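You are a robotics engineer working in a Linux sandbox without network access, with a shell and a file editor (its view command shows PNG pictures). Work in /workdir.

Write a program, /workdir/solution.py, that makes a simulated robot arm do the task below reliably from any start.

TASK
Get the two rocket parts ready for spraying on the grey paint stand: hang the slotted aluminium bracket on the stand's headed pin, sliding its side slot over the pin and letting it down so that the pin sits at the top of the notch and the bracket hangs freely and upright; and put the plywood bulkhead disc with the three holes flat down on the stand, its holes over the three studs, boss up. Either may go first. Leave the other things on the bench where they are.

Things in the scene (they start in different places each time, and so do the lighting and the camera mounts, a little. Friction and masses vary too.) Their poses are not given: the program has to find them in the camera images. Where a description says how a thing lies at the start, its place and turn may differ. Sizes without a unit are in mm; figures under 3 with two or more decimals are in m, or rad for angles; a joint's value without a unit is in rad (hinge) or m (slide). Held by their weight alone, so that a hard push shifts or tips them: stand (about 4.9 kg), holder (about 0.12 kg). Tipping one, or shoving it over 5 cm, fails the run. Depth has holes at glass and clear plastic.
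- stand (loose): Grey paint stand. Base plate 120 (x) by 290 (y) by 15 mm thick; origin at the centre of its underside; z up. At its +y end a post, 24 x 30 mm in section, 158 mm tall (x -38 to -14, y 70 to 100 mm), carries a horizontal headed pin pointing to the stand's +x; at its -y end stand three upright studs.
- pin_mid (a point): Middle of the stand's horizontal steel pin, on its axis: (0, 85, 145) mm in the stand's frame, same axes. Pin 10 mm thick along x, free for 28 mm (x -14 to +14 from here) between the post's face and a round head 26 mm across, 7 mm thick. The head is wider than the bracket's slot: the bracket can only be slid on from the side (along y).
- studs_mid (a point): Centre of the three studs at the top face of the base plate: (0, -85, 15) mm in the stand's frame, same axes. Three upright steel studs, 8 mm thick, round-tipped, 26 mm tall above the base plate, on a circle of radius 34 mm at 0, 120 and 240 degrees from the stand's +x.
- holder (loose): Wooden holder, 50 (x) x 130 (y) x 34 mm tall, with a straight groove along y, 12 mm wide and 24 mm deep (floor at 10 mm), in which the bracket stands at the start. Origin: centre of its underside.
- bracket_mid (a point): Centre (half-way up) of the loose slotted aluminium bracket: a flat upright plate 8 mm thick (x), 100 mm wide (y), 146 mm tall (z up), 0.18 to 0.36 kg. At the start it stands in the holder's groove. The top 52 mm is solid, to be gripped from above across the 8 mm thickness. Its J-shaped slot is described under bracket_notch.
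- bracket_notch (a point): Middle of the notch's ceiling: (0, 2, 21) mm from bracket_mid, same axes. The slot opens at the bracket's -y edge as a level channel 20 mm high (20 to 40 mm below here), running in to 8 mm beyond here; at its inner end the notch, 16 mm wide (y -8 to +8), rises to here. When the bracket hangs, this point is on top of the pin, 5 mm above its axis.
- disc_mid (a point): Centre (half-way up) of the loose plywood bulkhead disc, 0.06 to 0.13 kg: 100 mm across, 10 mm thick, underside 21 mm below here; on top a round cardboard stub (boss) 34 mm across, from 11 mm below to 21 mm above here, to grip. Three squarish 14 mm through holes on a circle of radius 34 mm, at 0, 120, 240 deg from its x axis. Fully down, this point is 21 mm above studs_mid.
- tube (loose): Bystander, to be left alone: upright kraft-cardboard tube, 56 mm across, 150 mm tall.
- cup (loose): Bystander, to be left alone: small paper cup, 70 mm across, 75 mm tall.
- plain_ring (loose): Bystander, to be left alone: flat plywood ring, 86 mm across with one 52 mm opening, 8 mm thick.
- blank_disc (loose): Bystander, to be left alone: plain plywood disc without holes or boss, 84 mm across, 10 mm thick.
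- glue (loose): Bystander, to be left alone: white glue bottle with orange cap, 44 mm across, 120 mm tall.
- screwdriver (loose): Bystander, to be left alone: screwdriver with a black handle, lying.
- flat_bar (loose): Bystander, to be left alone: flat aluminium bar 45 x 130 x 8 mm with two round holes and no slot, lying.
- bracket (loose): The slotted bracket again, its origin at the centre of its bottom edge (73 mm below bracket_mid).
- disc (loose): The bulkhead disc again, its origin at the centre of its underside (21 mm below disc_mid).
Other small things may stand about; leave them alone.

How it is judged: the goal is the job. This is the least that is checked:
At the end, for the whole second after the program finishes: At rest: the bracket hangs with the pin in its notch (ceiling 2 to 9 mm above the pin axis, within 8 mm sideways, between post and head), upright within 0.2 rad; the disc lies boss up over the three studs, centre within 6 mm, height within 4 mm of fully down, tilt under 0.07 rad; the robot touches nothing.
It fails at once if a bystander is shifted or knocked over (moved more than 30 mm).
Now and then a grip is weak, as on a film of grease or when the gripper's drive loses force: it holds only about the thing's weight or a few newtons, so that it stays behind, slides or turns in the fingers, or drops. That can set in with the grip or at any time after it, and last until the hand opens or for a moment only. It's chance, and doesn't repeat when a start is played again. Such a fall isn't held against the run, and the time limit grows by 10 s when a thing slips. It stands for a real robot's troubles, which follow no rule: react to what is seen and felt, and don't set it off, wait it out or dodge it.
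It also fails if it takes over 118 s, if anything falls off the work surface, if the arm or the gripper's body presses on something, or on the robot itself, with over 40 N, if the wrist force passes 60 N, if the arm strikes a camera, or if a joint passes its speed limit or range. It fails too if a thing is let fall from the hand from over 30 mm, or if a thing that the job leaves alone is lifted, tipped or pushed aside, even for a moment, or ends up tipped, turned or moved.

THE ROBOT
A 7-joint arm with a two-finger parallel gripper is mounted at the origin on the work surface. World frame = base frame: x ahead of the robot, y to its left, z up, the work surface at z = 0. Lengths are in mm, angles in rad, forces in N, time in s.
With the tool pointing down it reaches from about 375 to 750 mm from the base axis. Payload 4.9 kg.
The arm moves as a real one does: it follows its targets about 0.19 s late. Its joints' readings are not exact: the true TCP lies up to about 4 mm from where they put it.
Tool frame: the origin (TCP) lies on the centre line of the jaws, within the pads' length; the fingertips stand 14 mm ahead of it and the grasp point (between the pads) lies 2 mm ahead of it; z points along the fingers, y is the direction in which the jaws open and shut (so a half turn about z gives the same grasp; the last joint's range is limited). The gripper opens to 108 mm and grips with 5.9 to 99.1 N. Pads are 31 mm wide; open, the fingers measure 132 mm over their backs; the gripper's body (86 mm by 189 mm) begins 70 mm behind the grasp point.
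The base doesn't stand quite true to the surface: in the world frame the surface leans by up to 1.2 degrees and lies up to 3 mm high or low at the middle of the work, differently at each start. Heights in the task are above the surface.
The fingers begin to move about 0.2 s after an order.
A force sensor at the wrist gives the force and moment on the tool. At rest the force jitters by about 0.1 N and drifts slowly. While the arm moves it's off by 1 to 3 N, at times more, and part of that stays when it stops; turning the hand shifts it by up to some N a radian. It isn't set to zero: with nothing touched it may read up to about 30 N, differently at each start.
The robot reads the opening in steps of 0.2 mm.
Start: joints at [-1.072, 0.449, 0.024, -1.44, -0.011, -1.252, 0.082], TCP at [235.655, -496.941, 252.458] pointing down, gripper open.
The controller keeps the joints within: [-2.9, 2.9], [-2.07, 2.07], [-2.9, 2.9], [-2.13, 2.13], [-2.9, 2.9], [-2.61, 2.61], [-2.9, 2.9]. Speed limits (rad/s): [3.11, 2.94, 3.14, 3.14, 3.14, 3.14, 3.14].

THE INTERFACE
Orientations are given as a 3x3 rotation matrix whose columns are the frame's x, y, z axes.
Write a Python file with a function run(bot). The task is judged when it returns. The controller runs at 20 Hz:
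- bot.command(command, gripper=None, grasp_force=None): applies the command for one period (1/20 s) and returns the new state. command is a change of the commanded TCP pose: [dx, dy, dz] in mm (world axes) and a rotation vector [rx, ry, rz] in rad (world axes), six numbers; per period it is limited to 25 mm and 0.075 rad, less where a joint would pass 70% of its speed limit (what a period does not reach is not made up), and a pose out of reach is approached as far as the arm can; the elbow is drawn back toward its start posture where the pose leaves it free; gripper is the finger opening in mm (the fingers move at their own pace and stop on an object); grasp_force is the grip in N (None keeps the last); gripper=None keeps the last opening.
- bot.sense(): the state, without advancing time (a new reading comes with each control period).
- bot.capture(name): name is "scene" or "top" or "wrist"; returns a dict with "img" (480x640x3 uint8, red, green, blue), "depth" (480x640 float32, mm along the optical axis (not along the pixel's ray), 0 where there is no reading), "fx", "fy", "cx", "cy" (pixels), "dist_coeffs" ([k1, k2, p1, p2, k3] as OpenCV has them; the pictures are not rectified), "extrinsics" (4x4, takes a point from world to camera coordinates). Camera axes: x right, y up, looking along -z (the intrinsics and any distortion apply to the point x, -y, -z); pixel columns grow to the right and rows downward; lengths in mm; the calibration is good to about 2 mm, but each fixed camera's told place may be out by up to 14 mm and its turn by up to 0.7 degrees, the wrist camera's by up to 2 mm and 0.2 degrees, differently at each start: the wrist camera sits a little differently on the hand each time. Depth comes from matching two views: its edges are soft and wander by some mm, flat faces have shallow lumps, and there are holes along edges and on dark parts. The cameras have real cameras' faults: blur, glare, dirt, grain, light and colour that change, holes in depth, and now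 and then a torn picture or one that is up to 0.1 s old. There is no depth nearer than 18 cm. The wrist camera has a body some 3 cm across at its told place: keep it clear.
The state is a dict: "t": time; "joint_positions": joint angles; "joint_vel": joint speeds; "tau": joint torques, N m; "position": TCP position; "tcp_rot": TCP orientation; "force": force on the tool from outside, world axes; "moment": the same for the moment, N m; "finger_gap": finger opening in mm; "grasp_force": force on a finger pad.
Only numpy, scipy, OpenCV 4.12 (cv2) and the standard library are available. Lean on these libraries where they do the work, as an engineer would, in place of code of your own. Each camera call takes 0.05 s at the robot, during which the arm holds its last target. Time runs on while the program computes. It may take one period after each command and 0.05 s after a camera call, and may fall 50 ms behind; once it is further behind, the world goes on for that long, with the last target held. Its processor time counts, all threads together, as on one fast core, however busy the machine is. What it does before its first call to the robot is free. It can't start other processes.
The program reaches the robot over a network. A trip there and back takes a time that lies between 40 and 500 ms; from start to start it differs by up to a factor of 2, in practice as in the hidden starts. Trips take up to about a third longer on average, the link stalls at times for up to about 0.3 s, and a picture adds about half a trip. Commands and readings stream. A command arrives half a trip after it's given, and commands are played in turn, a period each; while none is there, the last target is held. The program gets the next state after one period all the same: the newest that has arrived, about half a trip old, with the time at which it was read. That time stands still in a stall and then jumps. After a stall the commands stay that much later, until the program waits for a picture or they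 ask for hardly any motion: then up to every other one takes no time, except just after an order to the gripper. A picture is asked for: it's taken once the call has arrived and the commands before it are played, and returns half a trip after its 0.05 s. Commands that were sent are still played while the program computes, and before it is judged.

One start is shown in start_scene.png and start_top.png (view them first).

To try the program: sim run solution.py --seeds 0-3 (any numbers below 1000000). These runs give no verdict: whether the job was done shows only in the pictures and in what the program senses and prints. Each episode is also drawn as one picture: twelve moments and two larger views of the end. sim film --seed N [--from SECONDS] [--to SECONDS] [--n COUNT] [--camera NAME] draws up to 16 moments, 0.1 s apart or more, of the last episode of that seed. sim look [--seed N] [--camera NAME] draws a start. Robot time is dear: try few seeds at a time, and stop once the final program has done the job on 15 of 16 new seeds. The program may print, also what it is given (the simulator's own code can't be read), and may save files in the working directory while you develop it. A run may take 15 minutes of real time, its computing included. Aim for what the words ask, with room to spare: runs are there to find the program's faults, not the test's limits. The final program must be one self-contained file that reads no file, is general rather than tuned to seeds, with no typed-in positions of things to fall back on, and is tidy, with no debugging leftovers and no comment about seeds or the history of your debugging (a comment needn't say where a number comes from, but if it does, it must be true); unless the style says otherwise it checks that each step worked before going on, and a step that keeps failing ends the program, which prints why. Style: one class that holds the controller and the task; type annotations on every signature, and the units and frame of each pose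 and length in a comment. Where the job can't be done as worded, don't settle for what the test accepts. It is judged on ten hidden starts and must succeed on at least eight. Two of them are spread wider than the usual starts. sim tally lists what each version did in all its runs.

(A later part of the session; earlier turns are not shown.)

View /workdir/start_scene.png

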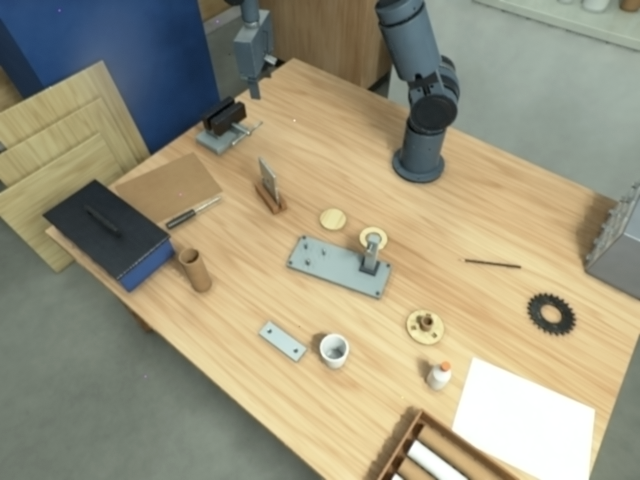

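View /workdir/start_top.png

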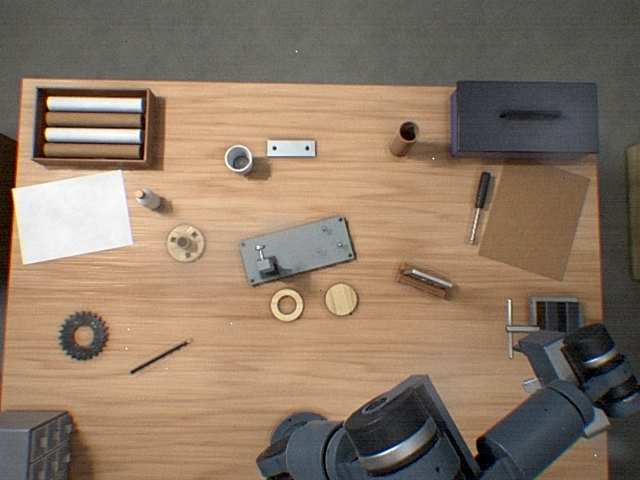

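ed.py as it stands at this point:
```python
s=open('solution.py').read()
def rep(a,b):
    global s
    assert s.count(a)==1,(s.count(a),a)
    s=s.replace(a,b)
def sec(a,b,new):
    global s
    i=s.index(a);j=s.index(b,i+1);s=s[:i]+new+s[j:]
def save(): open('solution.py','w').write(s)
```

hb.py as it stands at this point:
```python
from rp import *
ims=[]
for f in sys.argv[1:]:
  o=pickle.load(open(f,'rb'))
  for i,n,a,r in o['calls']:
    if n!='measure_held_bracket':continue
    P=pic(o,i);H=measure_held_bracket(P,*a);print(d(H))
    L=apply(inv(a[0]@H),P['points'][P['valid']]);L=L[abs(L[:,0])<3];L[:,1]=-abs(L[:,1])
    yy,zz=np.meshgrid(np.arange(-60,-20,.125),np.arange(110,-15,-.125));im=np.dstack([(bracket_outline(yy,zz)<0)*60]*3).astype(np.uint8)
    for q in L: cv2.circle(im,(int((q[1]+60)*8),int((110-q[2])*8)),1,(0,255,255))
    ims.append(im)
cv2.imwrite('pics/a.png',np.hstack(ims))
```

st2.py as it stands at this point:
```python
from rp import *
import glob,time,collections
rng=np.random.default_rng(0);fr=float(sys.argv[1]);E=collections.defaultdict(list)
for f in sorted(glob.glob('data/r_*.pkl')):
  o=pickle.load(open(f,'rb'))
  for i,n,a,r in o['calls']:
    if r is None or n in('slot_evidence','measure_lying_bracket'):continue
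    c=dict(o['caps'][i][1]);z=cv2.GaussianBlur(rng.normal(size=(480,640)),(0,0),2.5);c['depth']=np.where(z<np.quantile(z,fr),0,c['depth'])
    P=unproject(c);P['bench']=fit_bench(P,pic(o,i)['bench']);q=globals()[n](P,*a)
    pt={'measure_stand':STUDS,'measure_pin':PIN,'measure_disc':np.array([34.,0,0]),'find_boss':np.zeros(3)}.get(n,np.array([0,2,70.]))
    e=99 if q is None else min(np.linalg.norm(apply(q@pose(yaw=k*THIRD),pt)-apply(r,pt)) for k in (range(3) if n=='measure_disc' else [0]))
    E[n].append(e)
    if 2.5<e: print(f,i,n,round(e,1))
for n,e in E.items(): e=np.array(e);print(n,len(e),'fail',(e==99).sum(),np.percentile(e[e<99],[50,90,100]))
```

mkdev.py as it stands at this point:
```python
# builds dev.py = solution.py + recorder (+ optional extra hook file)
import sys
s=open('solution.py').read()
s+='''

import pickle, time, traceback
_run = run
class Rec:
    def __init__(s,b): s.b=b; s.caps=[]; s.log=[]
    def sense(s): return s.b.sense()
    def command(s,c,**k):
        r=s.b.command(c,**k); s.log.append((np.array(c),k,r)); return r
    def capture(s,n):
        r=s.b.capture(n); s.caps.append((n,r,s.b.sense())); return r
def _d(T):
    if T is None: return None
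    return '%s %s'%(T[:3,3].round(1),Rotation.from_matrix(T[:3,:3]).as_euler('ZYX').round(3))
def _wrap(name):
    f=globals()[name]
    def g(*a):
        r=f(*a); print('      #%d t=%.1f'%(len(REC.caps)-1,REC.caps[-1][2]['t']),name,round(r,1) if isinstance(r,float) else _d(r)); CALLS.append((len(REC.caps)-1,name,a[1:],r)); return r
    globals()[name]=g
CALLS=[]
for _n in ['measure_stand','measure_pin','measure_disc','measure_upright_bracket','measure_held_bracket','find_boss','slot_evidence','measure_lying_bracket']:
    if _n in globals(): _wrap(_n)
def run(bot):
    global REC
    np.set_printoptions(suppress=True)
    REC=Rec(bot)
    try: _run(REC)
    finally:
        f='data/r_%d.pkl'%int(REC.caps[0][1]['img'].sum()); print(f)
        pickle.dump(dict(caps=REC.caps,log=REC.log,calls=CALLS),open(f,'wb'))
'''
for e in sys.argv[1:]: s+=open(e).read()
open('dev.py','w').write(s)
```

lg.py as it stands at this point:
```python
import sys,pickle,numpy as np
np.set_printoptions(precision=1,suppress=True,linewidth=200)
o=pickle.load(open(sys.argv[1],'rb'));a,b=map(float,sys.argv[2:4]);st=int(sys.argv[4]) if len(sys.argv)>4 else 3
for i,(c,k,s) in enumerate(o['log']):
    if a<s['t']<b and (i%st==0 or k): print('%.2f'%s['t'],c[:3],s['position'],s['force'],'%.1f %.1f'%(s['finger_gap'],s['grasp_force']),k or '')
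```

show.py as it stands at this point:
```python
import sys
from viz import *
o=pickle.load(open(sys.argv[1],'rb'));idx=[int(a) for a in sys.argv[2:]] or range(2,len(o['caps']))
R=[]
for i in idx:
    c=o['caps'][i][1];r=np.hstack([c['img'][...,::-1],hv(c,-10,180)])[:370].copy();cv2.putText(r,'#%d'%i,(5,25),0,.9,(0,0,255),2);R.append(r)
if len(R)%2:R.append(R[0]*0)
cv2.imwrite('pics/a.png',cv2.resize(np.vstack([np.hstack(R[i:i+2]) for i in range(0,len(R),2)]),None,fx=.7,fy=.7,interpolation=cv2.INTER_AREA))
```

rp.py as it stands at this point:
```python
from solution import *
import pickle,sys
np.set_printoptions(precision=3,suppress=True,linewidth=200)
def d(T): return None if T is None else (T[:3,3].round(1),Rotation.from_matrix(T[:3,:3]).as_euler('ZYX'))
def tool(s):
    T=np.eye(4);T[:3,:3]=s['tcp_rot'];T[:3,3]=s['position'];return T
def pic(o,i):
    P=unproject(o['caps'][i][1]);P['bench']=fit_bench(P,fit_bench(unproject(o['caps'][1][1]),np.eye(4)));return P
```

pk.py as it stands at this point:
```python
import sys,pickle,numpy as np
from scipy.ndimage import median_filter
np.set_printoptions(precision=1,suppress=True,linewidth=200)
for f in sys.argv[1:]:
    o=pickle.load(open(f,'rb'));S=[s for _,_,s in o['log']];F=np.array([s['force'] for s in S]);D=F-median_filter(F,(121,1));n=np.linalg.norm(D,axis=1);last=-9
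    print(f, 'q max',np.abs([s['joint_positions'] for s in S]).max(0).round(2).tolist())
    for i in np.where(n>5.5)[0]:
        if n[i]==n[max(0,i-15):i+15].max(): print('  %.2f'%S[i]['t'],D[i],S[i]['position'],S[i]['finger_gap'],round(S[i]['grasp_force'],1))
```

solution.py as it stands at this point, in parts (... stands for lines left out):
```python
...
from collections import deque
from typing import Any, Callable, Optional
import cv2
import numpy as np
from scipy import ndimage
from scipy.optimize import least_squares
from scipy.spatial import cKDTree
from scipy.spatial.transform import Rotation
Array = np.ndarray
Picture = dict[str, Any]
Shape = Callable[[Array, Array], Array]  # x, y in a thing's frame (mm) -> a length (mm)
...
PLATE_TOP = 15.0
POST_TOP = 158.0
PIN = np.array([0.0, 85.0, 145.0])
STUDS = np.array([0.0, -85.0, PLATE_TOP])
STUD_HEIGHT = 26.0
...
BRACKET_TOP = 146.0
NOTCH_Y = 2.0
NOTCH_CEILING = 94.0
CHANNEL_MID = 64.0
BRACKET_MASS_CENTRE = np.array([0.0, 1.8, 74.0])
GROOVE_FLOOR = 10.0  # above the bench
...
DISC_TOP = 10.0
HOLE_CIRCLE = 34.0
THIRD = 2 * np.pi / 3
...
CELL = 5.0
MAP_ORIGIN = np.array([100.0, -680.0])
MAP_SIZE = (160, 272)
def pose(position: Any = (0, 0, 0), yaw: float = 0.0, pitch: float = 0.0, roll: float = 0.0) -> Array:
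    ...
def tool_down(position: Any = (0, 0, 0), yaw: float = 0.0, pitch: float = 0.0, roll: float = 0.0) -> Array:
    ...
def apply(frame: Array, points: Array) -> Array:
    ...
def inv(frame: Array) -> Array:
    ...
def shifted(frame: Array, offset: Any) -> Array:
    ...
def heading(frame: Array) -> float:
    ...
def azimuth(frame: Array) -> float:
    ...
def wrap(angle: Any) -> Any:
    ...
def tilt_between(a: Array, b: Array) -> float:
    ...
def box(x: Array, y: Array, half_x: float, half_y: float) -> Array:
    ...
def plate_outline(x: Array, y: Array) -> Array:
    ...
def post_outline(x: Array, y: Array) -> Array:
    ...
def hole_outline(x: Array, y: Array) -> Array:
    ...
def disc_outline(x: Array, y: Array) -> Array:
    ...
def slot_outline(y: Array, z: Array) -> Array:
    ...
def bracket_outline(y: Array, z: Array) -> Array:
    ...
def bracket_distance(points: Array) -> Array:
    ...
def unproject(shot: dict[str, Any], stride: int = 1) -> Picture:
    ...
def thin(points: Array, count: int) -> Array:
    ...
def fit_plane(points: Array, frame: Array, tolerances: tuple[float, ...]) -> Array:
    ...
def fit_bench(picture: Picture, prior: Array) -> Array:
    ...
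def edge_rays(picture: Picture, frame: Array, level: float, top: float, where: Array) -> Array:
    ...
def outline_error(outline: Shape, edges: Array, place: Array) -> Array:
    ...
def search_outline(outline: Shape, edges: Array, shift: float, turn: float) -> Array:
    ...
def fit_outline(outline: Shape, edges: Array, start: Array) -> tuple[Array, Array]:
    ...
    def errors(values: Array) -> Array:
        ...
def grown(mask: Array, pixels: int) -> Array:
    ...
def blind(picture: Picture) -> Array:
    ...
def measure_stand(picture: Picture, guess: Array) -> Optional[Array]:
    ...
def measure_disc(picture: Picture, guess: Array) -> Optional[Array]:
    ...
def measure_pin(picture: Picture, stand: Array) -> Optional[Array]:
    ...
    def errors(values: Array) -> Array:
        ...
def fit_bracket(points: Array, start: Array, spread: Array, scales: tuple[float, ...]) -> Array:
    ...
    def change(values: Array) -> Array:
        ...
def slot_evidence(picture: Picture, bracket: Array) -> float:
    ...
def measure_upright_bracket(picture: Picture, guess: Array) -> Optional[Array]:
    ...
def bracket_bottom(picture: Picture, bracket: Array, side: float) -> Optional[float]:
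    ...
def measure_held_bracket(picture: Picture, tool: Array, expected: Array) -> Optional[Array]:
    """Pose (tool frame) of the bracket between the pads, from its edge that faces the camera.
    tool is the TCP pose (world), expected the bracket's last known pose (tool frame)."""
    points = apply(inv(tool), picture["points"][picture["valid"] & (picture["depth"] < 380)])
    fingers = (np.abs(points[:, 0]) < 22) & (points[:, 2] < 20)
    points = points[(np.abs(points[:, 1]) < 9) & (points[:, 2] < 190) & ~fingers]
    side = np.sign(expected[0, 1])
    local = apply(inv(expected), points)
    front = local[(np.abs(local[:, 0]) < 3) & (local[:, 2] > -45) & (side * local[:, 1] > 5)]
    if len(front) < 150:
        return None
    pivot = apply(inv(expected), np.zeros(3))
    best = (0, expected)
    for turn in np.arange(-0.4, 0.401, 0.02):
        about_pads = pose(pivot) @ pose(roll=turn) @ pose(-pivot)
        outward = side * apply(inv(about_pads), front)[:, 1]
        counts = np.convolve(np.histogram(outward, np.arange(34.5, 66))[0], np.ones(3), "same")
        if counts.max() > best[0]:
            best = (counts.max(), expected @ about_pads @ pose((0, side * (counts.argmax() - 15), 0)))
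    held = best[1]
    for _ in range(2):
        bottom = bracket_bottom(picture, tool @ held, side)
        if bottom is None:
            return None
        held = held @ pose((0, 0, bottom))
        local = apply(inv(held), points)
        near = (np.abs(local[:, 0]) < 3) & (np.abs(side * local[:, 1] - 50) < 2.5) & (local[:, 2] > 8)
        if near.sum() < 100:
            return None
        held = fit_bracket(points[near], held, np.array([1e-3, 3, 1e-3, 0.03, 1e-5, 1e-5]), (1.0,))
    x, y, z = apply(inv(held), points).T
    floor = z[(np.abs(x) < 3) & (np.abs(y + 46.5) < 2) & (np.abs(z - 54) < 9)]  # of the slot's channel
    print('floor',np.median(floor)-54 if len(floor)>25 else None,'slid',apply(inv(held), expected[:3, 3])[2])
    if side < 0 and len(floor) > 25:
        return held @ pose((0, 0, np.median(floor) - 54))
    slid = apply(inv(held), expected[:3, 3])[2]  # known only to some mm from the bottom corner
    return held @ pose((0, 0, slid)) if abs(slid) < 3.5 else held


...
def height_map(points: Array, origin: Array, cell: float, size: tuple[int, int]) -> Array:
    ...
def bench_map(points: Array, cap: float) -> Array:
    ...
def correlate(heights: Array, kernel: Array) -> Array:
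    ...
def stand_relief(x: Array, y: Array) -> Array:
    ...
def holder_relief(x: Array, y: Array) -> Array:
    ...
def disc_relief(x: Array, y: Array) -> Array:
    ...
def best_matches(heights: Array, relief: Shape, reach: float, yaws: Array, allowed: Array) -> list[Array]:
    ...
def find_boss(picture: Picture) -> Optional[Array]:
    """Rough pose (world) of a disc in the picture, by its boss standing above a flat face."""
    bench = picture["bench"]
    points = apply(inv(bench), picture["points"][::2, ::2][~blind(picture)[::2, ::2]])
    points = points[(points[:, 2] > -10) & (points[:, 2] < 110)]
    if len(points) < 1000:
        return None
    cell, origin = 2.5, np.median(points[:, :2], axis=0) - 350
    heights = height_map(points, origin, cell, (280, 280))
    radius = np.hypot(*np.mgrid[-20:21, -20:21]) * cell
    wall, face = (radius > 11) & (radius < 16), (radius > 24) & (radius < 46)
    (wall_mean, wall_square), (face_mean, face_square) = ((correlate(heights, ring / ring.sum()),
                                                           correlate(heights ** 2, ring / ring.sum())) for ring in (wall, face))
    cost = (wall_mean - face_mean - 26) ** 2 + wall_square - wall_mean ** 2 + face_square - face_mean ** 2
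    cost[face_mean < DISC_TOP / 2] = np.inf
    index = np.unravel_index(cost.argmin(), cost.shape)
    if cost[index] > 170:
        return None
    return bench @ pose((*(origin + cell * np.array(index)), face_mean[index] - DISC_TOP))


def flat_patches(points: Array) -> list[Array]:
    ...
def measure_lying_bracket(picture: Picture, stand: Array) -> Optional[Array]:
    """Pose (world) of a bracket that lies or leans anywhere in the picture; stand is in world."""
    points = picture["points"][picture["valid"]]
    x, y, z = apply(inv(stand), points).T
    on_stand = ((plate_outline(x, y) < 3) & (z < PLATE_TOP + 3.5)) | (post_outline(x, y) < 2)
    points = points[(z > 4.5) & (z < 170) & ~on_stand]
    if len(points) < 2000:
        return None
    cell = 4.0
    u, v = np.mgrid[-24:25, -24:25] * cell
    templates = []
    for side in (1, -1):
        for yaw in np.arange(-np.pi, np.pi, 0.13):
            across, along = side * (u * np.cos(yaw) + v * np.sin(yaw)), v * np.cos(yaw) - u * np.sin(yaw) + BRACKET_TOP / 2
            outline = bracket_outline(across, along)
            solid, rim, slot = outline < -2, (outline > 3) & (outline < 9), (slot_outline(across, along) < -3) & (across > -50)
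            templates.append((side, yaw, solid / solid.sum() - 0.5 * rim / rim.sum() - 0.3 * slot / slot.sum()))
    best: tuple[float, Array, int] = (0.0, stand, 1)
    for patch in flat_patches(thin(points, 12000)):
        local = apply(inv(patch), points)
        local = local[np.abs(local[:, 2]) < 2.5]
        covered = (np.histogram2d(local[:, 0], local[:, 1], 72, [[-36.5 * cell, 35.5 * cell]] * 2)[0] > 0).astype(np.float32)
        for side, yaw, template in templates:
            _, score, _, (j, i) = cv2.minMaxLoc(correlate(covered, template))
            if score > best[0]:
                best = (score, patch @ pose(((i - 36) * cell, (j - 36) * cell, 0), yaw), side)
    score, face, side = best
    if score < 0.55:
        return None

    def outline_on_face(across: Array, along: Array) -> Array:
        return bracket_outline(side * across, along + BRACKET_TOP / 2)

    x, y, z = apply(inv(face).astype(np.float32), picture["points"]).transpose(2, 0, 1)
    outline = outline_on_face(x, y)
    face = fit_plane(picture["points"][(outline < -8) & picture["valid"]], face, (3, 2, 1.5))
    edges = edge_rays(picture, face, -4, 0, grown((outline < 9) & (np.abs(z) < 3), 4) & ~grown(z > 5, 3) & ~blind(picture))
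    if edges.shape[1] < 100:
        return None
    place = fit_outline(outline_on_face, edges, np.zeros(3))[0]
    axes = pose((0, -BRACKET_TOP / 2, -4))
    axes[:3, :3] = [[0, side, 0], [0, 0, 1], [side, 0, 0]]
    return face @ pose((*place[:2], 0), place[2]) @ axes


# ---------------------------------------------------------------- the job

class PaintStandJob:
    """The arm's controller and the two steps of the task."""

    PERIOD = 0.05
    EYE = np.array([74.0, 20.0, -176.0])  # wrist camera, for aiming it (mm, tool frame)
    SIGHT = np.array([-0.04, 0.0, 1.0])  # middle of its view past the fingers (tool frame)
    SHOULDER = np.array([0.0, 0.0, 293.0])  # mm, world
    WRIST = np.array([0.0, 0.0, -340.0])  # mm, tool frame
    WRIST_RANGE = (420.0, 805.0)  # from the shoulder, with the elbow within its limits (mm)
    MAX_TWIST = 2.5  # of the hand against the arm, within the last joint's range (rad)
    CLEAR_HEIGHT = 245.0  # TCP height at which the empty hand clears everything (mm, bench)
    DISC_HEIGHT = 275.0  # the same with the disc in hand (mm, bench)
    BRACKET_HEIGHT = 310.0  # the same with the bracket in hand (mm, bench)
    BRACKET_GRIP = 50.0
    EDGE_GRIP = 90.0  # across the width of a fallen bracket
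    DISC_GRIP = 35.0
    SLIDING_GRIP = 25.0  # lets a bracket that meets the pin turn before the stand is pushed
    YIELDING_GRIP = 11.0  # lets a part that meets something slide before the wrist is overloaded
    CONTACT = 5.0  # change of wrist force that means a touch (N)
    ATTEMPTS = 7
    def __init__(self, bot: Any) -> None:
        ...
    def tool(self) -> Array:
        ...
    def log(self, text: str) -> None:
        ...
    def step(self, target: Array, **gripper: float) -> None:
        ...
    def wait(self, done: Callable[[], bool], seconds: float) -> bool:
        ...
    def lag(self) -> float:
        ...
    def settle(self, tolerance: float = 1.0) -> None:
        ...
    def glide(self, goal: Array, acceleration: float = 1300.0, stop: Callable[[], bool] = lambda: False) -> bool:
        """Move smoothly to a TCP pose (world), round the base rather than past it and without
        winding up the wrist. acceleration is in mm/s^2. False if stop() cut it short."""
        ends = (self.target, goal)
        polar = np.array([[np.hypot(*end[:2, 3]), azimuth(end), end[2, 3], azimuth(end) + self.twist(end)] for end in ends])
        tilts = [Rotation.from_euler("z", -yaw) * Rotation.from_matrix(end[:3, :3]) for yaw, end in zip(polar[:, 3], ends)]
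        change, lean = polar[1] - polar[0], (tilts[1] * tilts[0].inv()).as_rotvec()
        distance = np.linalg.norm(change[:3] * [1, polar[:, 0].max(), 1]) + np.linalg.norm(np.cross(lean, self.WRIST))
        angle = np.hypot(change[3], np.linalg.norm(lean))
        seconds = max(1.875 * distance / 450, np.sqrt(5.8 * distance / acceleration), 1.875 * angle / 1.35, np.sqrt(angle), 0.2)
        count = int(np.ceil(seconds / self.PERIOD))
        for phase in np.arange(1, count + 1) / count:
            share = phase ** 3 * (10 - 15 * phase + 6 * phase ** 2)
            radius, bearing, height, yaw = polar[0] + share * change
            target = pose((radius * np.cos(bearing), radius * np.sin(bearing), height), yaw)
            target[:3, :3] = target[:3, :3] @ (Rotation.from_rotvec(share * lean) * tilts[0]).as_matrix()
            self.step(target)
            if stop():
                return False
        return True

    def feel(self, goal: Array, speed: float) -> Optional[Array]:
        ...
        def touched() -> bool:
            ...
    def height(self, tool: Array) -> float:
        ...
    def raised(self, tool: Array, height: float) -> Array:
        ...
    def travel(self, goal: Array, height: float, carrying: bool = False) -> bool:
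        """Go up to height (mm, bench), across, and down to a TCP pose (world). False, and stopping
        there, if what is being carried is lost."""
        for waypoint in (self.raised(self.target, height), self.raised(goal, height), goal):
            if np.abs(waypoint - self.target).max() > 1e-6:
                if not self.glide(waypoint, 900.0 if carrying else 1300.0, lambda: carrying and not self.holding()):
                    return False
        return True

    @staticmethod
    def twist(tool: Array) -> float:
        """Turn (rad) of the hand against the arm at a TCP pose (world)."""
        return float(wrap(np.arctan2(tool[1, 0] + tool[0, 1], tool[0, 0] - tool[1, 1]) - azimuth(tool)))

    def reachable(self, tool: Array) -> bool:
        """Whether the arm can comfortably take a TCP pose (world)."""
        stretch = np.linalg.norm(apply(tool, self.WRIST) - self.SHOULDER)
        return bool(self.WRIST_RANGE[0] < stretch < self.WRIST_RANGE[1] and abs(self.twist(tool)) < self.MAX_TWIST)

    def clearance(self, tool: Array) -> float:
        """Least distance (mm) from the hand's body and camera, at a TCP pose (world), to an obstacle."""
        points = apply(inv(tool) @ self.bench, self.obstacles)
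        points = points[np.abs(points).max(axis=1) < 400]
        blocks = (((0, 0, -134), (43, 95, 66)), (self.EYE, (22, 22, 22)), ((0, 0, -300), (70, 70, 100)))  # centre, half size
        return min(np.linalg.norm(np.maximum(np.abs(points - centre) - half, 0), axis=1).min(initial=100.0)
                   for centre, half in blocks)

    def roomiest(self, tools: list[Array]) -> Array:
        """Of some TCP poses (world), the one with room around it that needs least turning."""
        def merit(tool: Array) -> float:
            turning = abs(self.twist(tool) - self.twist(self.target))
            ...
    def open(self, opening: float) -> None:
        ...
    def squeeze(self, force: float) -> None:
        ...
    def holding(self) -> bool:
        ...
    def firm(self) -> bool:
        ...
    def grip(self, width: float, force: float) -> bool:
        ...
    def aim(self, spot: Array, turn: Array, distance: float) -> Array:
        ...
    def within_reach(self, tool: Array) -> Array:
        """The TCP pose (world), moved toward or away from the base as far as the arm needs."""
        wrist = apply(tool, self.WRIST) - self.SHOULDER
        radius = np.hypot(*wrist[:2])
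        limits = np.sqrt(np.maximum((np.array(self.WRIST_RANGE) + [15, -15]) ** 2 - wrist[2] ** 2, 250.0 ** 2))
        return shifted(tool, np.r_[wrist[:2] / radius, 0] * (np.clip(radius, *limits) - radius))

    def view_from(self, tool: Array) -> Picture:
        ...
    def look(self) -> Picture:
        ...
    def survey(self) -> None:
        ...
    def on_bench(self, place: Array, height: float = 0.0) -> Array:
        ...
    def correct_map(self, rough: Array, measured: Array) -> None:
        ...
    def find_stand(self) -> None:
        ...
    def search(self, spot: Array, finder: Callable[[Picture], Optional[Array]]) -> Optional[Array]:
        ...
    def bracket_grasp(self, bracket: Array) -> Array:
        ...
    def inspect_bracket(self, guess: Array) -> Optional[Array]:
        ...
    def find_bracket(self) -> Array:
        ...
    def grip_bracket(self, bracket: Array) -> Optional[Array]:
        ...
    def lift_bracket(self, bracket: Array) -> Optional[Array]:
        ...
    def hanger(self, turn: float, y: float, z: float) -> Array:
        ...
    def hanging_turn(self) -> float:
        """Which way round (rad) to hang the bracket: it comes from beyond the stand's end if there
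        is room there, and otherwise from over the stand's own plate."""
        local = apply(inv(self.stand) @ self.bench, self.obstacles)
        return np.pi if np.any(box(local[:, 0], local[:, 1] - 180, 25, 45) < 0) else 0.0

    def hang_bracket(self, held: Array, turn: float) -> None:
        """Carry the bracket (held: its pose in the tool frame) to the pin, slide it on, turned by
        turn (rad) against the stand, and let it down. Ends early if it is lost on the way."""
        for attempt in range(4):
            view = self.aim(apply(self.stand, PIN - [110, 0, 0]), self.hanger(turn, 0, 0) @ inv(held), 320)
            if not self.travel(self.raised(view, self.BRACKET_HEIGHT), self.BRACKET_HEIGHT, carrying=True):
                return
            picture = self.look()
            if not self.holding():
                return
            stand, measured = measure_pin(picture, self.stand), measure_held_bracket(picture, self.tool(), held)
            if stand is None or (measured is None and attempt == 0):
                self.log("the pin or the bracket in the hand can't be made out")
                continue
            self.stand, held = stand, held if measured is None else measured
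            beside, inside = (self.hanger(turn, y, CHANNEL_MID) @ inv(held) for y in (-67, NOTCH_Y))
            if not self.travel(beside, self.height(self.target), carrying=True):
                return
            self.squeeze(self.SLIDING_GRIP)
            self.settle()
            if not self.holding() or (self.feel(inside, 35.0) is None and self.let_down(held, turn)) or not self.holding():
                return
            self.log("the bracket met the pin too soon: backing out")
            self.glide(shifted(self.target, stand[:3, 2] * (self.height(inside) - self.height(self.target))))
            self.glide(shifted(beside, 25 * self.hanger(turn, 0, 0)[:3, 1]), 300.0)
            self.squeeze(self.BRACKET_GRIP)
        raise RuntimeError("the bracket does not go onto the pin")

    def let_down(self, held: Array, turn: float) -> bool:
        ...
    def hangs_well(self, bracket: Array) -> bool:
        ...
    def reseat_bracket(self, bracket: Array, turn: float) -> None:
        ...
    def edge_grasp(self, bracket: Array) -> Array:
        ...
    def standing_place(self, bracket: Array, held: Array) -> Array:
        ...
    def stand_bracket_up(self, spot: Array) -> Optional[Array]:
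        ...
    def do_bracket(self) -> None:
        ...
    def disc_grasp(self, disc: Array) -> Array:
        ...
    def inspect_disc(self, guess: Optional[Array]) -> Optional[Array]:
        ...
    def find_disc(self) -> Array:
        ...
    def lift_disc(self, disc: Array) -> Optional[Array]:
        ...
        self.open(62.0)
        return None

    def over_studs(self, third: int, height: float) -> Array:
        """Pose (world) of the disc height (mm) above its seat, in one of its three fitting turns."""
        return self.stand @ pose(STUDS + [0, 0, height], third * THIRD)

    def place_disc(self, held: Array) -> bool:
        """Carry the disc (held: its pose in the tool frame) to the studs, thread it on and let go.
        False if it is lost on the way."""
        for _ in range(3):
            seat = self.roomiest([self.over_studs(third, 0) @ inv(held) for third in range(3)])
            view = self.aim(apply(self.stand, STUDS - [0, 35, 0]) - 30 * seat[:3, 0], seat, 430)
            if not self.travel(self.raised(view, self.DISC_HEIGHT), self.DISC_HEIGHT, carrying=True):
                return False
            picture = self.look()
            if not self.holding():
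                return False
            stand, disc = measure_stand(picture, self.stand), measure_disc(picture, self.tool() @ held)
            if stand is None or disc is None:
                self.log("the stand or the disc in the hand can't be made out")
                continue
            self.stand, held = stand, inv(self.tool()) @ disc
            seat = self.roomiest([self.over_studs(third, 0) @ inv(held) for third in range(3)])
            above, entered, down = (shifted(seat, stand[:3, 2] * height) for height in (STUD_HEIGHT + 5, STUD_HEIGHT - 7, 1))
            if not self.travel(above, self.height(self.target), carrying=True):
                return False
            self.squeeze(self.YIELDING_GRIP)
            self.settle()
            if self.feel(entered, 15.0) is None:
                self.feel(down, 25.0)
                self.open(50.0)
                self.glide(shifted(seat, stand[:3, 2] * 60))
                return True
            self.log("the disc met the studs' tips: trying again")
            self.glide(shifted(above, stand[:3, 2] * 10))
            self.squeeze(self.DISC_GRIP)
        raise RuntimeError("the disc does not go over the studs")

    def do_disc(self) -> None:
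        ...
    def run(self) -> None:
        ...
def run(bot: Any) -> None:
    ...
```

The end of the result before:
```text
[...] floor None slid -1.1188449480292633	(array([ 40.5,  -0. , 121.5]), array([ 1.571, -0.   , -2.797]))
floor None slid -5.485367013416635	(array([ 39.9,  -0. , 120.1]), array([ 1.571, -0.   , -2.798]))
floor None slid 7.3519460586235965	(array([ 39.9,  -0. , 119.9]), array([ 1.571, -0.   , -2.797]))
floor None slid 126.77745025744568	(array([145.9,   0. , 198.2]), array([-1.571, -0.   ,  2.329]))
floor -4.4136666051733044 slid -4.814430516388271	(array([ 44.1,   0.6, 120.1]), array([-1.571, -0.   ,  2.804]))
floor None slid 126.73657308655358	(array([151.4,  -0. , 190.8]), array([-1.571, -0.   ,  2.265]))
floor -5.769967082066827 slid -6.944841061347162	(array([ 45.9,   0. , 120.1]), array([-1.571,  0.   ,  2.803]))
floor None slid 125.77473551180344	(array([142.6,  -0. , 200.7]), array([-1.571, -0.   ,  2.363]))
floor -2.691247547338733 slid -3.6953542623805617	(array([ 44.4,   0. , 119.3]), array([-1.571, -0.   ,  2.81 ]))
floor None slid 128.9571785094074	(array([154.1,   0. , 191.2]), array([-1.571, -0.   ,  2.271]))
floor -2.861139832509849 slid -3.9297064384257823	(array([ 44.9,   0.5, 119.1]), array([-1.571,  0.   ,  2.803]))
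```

```bash
cd /workdir; python3 - <<'E'
from ed import *
sec("    solid = picture[\"depth\"]","\n\ndef measure_held",'''    behind = picture["depth"][picture["valid"]][strip] - depth[strip]
    solid, empty = np.abs(behind) < 10, behind > 10
    if solid.sum() < 150:
        return None
    return float(z[strip][np.argmax(np.cumsum(1.0 * solid - empty))])
''')
save()
E
python3 hb.py data/r_*.pkl | paste - - 
```

```text
floor -0.3239642195017609 slid 1.6819735650403231	(array([ 47.4,   0. , 121.1]), array([-1.571, -0.   ,  2.797]))
floor -1.2425008836874127 slid -2.7437326808150573	(array([ 46.6,  -0. , 120.1]), array([-1.571,  0.   ,  2.801]))
floor -3.475070448581093 slid -2.2272945456368944	(array([ 46.4,  -0. , 120.7]), array([-1.571, -0.   ,  2.804]))
floor -3.0162760619448363 slid -3.589456395433018	(array([ 46.1,  -0.7, 120. ]), array([-1.571, -0.   ,  2.804]))
floor -2.690229987848781 slid -1.491839335357895	(array([ 47.9,  -0. , 120.1]), array([-1.571,  0.   ,  2.798]))
floor -5.393698403930287 slid -7.53487672419736	(array([ 47.9,  -0.4, 119.8]), array([-1.571, -0.   ,  2.796]))
floor -0.7721070832308072 slid -0.006325359179513157	(array([ 40.4,   0. , 122.3]), array([-1.571, -0.   ,  2.8  ]))
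floor None slid -4.708672915936447	(array([ 38.9,  -0. , 117. ]), array([ 1.571, -0.   , -2.797]))
floor None slid -7.23290449012859	(array([ 39.3,  -0. , 118.4]), array([ 1.571, -0.   , -2.798]))
floor None slid 5.605879758582617	(array([ 39.3,  -0. , 118.2]), array([ 1.571, -0.   , -2.797]))
floor -2.4428946599918646 slid -1.8271415680844711	(array([ 44.9,   0. , 120.5]), array([-1.571, -0.   ,  2.805]))
floor -6.235823232233436 slid -6.722042994740008	(array([ 44. ,   0.6, 120. ]), array([-1.571, -0.   ,  2.805]))
floor -2.740775471636681 slid -1.2358248478414708	(array([ 46. ,   0. , 121.1]), array([-1.571, -0.   ,  2.799]))
floor -7.429920287530436 slid -8.793024397633587	(array([ 45.8,   0. , 119.9]), array([-1.571,  0.   ,  2.804]))
floor -2.238466150209419 slid -2.254830311082088	(array([ 45.3,   0. , 119.7]), array([-1.571, -0.   ,  2.809]))
floor -4.339588916739686 slid -5.494536047909847	(array([ 44.3,   0. , 119.2]), array([-1.571, -0.   ,  2.811]))
floor -4.239820959289538 slid -3.9046565761306056	(array([ 46.3,   0. , 119.7]), array([-1.571, -0.   ,  2.801]))
floor -4.6436249723543455 slid -5.780223802723782	(array([ 44.8,   0.5, 119.1]), array([-1.571,  0.   ,  2.804]))
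```

```bash
cd /workdir; python3 - <<'E'
from ed import *
sec("    print('floor'","    if side < 0 and len(floor)","")
rep("held = held @ pose((0, 0, bottom))","held = held @ pose((0, 0, bottom - 4))  # the depth's soft edge takes some mm off the corner")
rep("abs(slid) < 3.5","abs(slid) < 4.5")
rep("cost[index] > 170","cost[index] > 190")
save()
E
OMP_NUM_THREADS=1 python3 st2.py .25 | grep held; python3 mkdev.py hook_b.py; sim run dev.py --seeds 13 | grep -v slot_ev
```

```text
data/r_114310525.pkl 5 measure_held_bracket 2.7
data/r_84501469.pkl 5 measure_held_bracket 9.9
data/r_84501469.pkl 6 measure_held_bracket 4.0
measure_held_bracket 18 fail 0 [0.62  3.123 9.941]
seed 13: stopped at 38.97 s: the arm or the gripper's body pressed on something with over 40 N (38.97 s, 0.73 s of it while the program computed)
  peaks (forces smoothed over 0.04 s; joint_speed as a share of its limit): {'wrist_N': 45.73, 'joint_speed': 0.69}
  printed:
          #2 t=6.2 measure_stand [596.3 146.6  -0.2] [-0.141  0.016  0.002]
          #2 t=6.2 measure_pin [596.7 146.2  -0.5] [-0.141  0.016  0.002]
          #3 t=10.6 measure_upright_bracket [ 522.2 -406.8    7.8] [-0.674  0.014 -0.003]
          #4 t=16.9 measure_held_bracket [ 43.6   0.  120.3] [ 1.571  0.    -2.785]
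          #5 t=22.4 measure_pin [595.9 149.3  -0.9] [-0.141  0.016  0.002]
          #5 t=22.4 measure_held_bracket [ 43.    0.  120.6] [ 1.571  0.    -2.793]
      28.4 s  the bracket met the pin too soon: backing out
          #7 t=37.0 measure_pin [596.1 149.1  -0.9] [-0.141  0.016  0.002]
          #7 t=37.0 measure_held_bracket [86.8  0.  92.5] [ 1.571  0.    -2.404]
    data/r_99139985.pkl
seed 13 drawn, picture: /workdir/pics/film_28_13.png
1 run
```

```bash
cd /workdir; python3 lg.py data/r_99139985.pkl 24 40 5; sim film --seed 13 --from 24 --to 39 --n 12;  python3 show.py data/r_99139985.pkl 5 7
```

View /workdir/pics/film_28_13.png

View /workdir/pics/a.png

```text
24.08 [ 0.   0.  -9.4] [613.3 299.5 307.8] [ 3.3 20.7  2.6] 7.9 50.0 
24.32 [ 0.   0.  -0.2] [615.5 300.2 303.8] [ 2.  20.1  4.8] 7.9 50.0 
24.37 [0. 0. 0.] [616.2 299.8 301.2] [ 2.3 20.1  5. ] 7.9 50.0 {'gripper': 0.0, 'grasp_force': 25.0}
24.56 [0. 0. 0.] [617.8 298.8 275.2] [ 1.  19.4  4.9] 7.9 50.0 
24.82 [0. 0. 0.] [616.7 297.7 220.7] [ 0.7 19.6  3.5] 7.9 50.0 
25.07 [0. 0. 0.] [616.2 297.2 202.1] [ 1.4 20.3  3.4] 7.9 25.0 
25.28 [0. 0. 0.] [615.5 297.6 199.9] [ 1.5 19.9  3.9] 7.9 25.0 
25.57 [0. 0. 0.] [615.7 297.6 199.7] [ 1.5 19.8  4. ] 7.9 25.0 
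25.82 [0. 0. 0.] [615.7 297.6 199.6] [ 1.7 19.8  4.2] 7.9 25.0 
26.08 [0. 0. 0.] [615.7 297.6 199.6] [ 1.5 19.9  4. ] 7.9 25.0 
26.32 [0. 0. 0.] [615.7 297.6 199.7] [ 1.6 19.9  4.1] 7.9 25.0 
26.57 [ 0.5  0.2 -0. ] [615.7 297.6 199.6] [ 1.5 19.9  4.1] 7.9 25.0 
26.82 [0. 0. 0.] [615.7 297.6 199.7] [ 1.6 19.9  4.1] 7.9 25.0 
27.05 [0. 0. 0.] [615.8 297.6 199.7] [ 1.  19.7  4.1] 7.9 25.0 
27.34 [-0.2 -1.7 -0. ] [620.1 299.7 198.5] [ 1.9 20.1  3.9] 7.9 25.0 
27.57 [-0.2 -1.7 -0. ] [620.5 299.7 199.4] [ 1.4 19.7  4.2] 7.9 25.0 
27.77 [-0.2 -1.7 -0. ] [620.5 299.8 199.5] [ 1.5 20.   3.9] 7.9 25.0 
28.08 [-0.2 -1.7 -0. ] [619.4 296.3 198.2] [ 1.6 20.2  3. ] 7.9 25.0 
28.34 [-0.2 -1.7 -0. ] [618.8 287.3 199.6] [ 1.7 19.9  3.6] 7.9 25.0 
28.57 [ 0. -0.  0.] [618.  283.3 199.2] [ 3.  32.1  7.5] 7.9 25.0 
28.80 [0.3 1.4 0. ] [617.  276.  199.6] [ 3.5 32.9  8.9] 7.9 25.0 
28.98 [0.8 4.6 0. ] [616.2 270.  199.8] [ 3.3 34.1 11.4] 7.9 25.0 
29.33 [0.6 5.1 0. ] [615.5 263.4 200.5] [ 3.2 33.7 12.5] 7.9 25.0 
29.57 [0.2 2.2 0. ] [615.7 263.7 200.8] [ 1.3 21.7  4.5] 7.9 25.0 
29.83 [0. 0. 0.] [619.  278.9 200.2] [ 1.4 19.6  4. ] 7.9 25.0 {'gripper': 0.0, 'grasp_force': 50.0}
30.08 [0.  0.  7.4] [622.4 304.  199.6] [ 1.  19.7  3. ] 7.9 25.0 
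30.30 [ 0.   0.  11.8] [623.7 319.4 198.6] [ 1.6 20.   4. ] 7.9 25.0 
30.55 [0.  0.  3.1] [624.1 323.6 199.7] [ 1.5 19.5  3.2] 7.9 50.0 
30.81 [-2.2 -1.3  0. ] [624.6 323.6 219.5] [ 1.4 18.3  1.5] 7.9 50.0 
31.06 [-10.6  -6.3   0.1] [624.9 322.7 244.8] [ 1.3 19.5  3.7] 7.9 50.0 
31.32 [-11.7  -6.8   0.1] [622.5 322.6 257.7] [ 1.5 20.8  4.3] 7.9 50.0 
31.58 [-3.9 -2.2  0. ] [619.  320.8 262.2] [ 3.1 20.5  2.9] 7.9 50.0 
31.81 [ 0.  0. -0.] [590.  301.5 267.2] [ 1.8 20.7  2.8] 7.9 50.0 
32.01 [0. 0. 0.] [543.4 273.1 268.9] [ 0.5 19.6  3.9] 7.9 50.0 
33.16 [0. 0. 0.] [482.5 238.1 266.6] [ 1.7 20.1  3.9] 7.9 50.0 
33.40 [0. 0. 0.] [482.7 237.8 266.4] [ 1.6 19.8  3.8] 7.9 50.0 
33.62 [0. 0. 0.] [482.6 238.  266.3] [ 1.5 20.   3.9] 7.9 50.0 
33.89 [0. 0. 0.] [482.6 237.8 266.3] [ 1.7 19.9  4. ] 7.9 50.0 
34.12 [0. 0. 0.] [482.5 238.  266.3] [ 1.6 20.   4. ] 7.9 50.0 
34.42 [0. 0. 0.] [482.6 237.9 266.3] [ 1.3 20.   3.9] 7.9 50.0 
34.66 [0. 0. 0.] [482.6 237.9 266.3] [ 1.4 20.1  3.9] 7.9 50.0 
34.88 [0. 0. 0.] [482.6 237.9 266.3] [ 1.4 20.1  3.9] 7.9 50.0 
35.17 [0.  0.2 2.2] [482.6 237.9 266.3] [ 1.4 20.2  3.9] 7.9 50.0 
35.41 [0.  0.7 7. ] [482.6 237.9 266.3] [ 1.4 20.2  3.8] 7.9 50.0 
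35.67 [0. 0. 0.] [482.6 237.9 266.4] [ 1.2 20.1  3.8] 7.9 50.0 
35.87 [0. 0. 0.] [482.6 238.8 275.3] [ 0.6 20.6  3.5] 7.9 50.0 
36.14 [0. 0. 0.] [483.1 242.3 307.2] [ 2.  20.2  4.8] 7.9 50.0 
37.17 [ 1.1  0.5 -0. ] [482.7 242.2 311.7] [ 1.4 19.9  3.6] 7.9 50.0 
37.46 [ 6.1  2.5 -0.1] [482.7 242.3 311.7] [ 1.4 19.9  3.6] 7.9 50.0 
37.71 [ 9.4  3.8 -0.1] [483.7 242.8 311.9] [ 1.1 19.8  3.4] 7.9 50.0 
37.97 [ 8.   3.1 -0.1] [492.8 245.8 313. ] [ 0.3 20.2  4.1] 7.9 50.0 
38.20 [ 3.   1.1 -0. ] [522.2 257.5 313.9] [-0.2 18.7  2.7] 7.9 50.0 
38.45 [ 0.   0.  -0.2] [566.1 275.2 312.7] [ 2.  19.   4.2] 7.9 50.0 
38.63 [ 0.   0.  -8.7] [581.6 285.8 308.8] [ 1.3 21.4  3.7] 7.9 50.0 
picture: /workdir/pics/part_1_13.png
```

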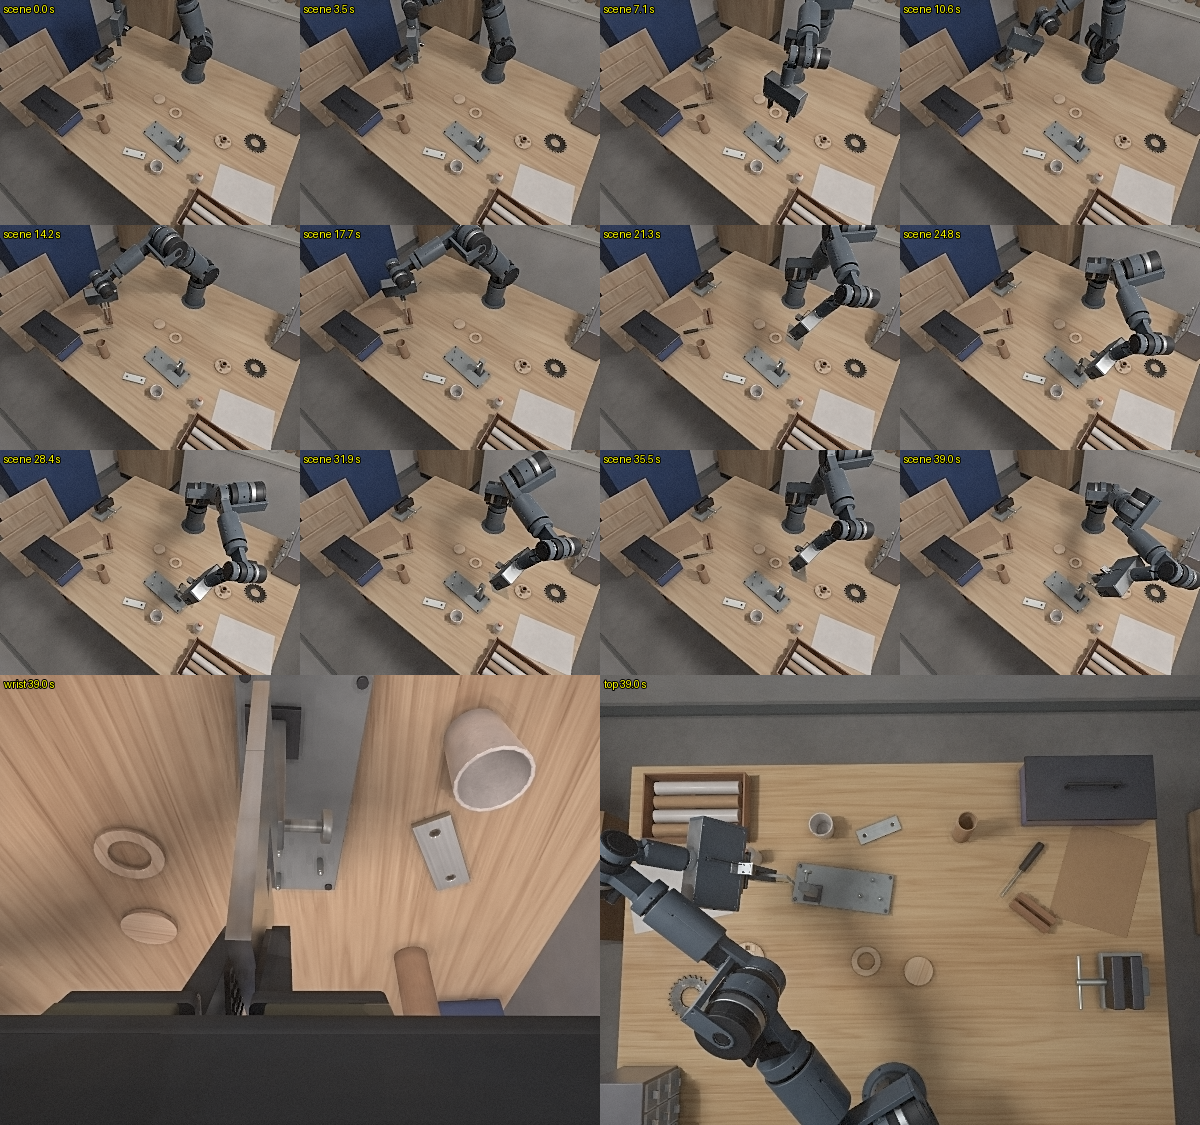

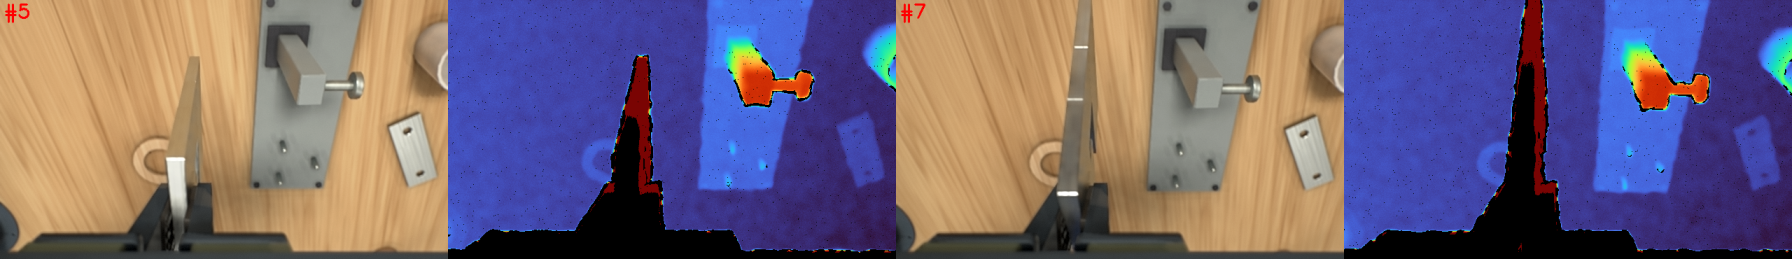

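```bash
cd /workdir; python3 -c "
from rp import *
o=pickle.load(open('data/r_99139985.pkl','rb'))
for _,_,s in o['log'][-16::3]+o['log'][-1:]: print(s['t'],s['joint_positions'],s['force'],np.linalg.norm(apply(tool(s),PaintStandJob.WRIST)-PaintStandJob.SHOULDER),PaintStandJob.twist(tool(s)))
for n,c,s in o['caps'][2:]: print(s['t'],s['joint_positions'])
import glob
for f in glob.glob('data/*.pkl'):
  o=pickle.load(open(f,'rb'))
  if 'calls' in o:
    q=np.array([s['joint_positions'] for _,_,s in o['log']]);print(f,q[q[:,5].argmin()])
"; sim film --seed 13 --from 38.4 --to 39 --n 4 --camera top
```

```text
38.0083 [ 0.613  0.612  0.134 -1.093 -0.314 -1.745 -0.704] [ 0.674 20.175  3.62 ] 721.6577231124838 0.9698945335674081
38.15 [ 0.622  0.687  0.144 -0.98  -0.36  -1.822 -0.713] [ 1.357 19.588  3.591] 744.5111066486985 0.9745857576745607
38.3083 [ 0.637  0.817  0.168 -0.772 -0.45  -1.955 -0.748] [ 1.96  19.422  4.559] 779.8691085356204 0.9838427338755107
38.45 [ 0.651  0.952  0.21  -0.542 -0.569 -2.09  -0.809] [ 2.027 18.955  4.176] 808.3359898933286 0.9926278296643911
38.5333 [ 0.651  1.013  0.291 -0.431 -0.691 -2.158 -0.846] [ 1.858 20.83   4.421] 819.0556473952408 1.0019750495210307
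38.675 [ 0.628  1.064  0.541 -0.339 -0.959 -2.245 -0.887] [ 1.147 21.369  3.871] 828.1127864790176 1.018600087682823
38.675 [ 0.628  1.064  0.541 -0.339 -0.959 -2.245 -0.887] [ 1.147 21.369  3.871] 828.1127864790176 1.018600087682823
6.1917 [ 0.21   0.471  0.281 -1.253 -0.128 -1.434  0.621]
10.6167 [-0.427  0.22  -0.148 -1.946 -0.34  -0.521 -1.171]
16.85 [-0.423  0.804 -0.017 -1.101 -0.334 -1.35  -1.243]
22.35 [ 0.631  0.569  0.084 -1.158 -0.266 -1.694 -0.721]
33.025 [ 0.389  0.545  0.465 -1.338 -0.406 -1.632 -0.558]
36.975 [ 0.599  0.557  0.141 -1.177 -0.285 -1.69  -0.698]
data/r_85693562.pkl [ 0.079  0.549  0.282 -1.174 -0.147 -1.438  0.483]
picture: /workdir/pics/part_2_13.png
Traceback (most recent call last):
  File "<string>", line 9, in <module>
    if 'calls' in o:
       ^^^^^^^^^^^^
ValueError: The truth value of an array with more than one element is ambiguous. Use a.any() or a.all()
```

```bash
cd /workdir; python3 - <<'E'
from ed import *
sec("    def reachable","    def clearance",'''    def reachable(self, tool: Array) -> bool:
        """Whether the arm can comfortably take a TCP pose (world), elbow up."""
        wrist = apply(tool, self.WRIST) - self.SHOULDER
        stretch, radius = np.linalg.norm(wrist), np.hypot(*wrist[:2])
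        if not self.WRIST_RANGE[0] < stretch < self.WRIST_RANGE[1]:
            return False
        dip = np.arccos((self.FOREARM ** 2 + stretch ** 2 - self.UPPER_ARM ** 2) / (2 * self.FOREARM * stretch))
        slope = np.arctan2(wrist[2], radius) - dip
        bend = np.arccos(np.r_[np.cos(slope) * wrist[:2] / radius, np.sin(slope)] @ tool[:3, 2])
        return bool(bend < self.MAX_BEND and abs(self.twist(tool)) < self.MAX_TWIST)

''')
rep("    WRIST_RANGE =","    UPPER_ARM, FOREARM = 460.0, 365.0  # mm\n    WRIST_RANGE =")
rep("    CLEAR_HEIGHT =","    MAX_BEND = 2.0  # of the hand against the forearm, short of touching it (rad)\n    CLEAR_HEIGHT =")
rep('''        for waypoint in (self.raised(self.target, height), self.raised(goal, height), goal):
''','''        ends = (self.target, goal)
        lifted = [self.within_reach(self.raised(end, height)) if self.height(end) < height - 1 else end for end in ends]
        for waypoint in (*lifted, goal):
''')
rep("np.array(self.WRIST_RANGE) + [15, -15]","np.array(self.WRIST_RANGE) + [5, -5]")
rep("if not self.travel(self.raised(view, self.BRACKET_HEIGHT), self.BRACKET_HEIGHT, carrying=True):","if not self.travel(self.within_reach(self.raised(view, self.BRACKET_HEIGHT)), self.BRACKET_HEIGHT, carrying=True):")
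rep("beside, inside = (self.hanger(turn, y, CHANNEL_MID) @ inv(held) for y in (-67, NOTCH_Y))","beside, entered, inside = (self.hanger(turn, y, CHANNEL_MID) @ inv(held) for y in (-78, -47, NOTCH_Y))")
rep('''            if not self.holding() or (self.feel(inside, 35.0) is None and self.let_down(held, turn)) or not self.holding():
                return
''','''            slid_on = self.holding() and self.feel(entered, 35.0) is None and self.feel(inside, 45.0) is None
            if not self.holding() or (slid_on and self.let_down(held, turn)):
                return
''')
rep("self.glide(shifted(beside, 25 * self.hanger(turn, 0, 0)[:3, 1]), 300.0)","self.glide(beside, 300.0)")
rep("box(local[:, 0], local[:, 1] - 180, 25, 45)","box(local[:, 0], local[:, 1] - 185, 28, 48)")
sec("            seat = self.roomiest([self.over_studs(third, 0) @ inv(held) for third in range(3)])\n            view","                return False\n            picture",'''            seats = [self.over_studs(third, 0) @ inv(held) for third in range(3)]
            seat = self.roomiest([seat for seat in seats if self.reachable(self.studs_view(seat))] or seats)
            if not self.travel(self.within_reach(self.studs_view(seat)), self.DISC_HEIGHT, carrying=True):
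''')
rep("            seat = self.roomiest([self.over_studs(third, 0) @ inv(held) for third in range(3)])\n","            seat = max((self.over_studs(third, 0) @ inv(held) for third in range(3)), key=lambda option: option[:3, 0] @ seat[:3, 0])\n")
rep("    def place_disc(",'''    def studs_view(self, seat: Array) -> Array:
        """TCP pose (world), turned as seat (world), from which the studs' end of the plate shows past
        the rim of the disc in the hand."""
        spot = apply(self.stand, STUDS - [0, 35, 0]) - 30 * seat[:3, 0]
        return self.raised(self.aim(spot, seat, 430), self.DISC_HEIGHT)

    def place_disc(''')
save()
E
python3 mkdev.py hook_b.py; sim run dev.py --seeds 13 | grep -v slot_ev; python3 pk.py data/r_99139985.pkl
```

```text
seed 13: stopped at 24.40 s: the force at the wrist passed 60 N (24.4 s, 0.78 s of it while the program computed)
  peaks (forces smoothed over 0.04 s; joint_speed as a share of its limit): {'wrist_N': 60.5, 'joint_speed': 0.37}
  printed:
          #2 t=6.3 measure_stand [596.4 146.7  -0.2] [-0.142  0.016  0.002]
          #2 t=6.3 measure_pin [596.7 146.3  -0.5] [-0.142  0.016  0.002]
          #3 t=10.8 measure_upright_bracket [ 522.5 -406.4    7.9] [-0.671  0.014  0.003]
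          #4 t=17.0 measure_held_bracket [ 42.8   0.  120.6] [ 1.571  0.    -2.795]
          #5 t=22.3 measure_pin [595.9 149.2  -1. ] [-0.142  0.016  0.002]
          #5 t=22.3 measure_held_bracket [ 42.2   0.  120.8] [ 1.571  0.    -2.799]
    data/r_99139985.pkl
seed 13 drawn, picture: /workdir/pics/film_29_13.png
1 run
data/r_99139985.pkl q max [1.07, 0.88, 0.35, 1.95, 0.41, 1.93, 1.33]
```

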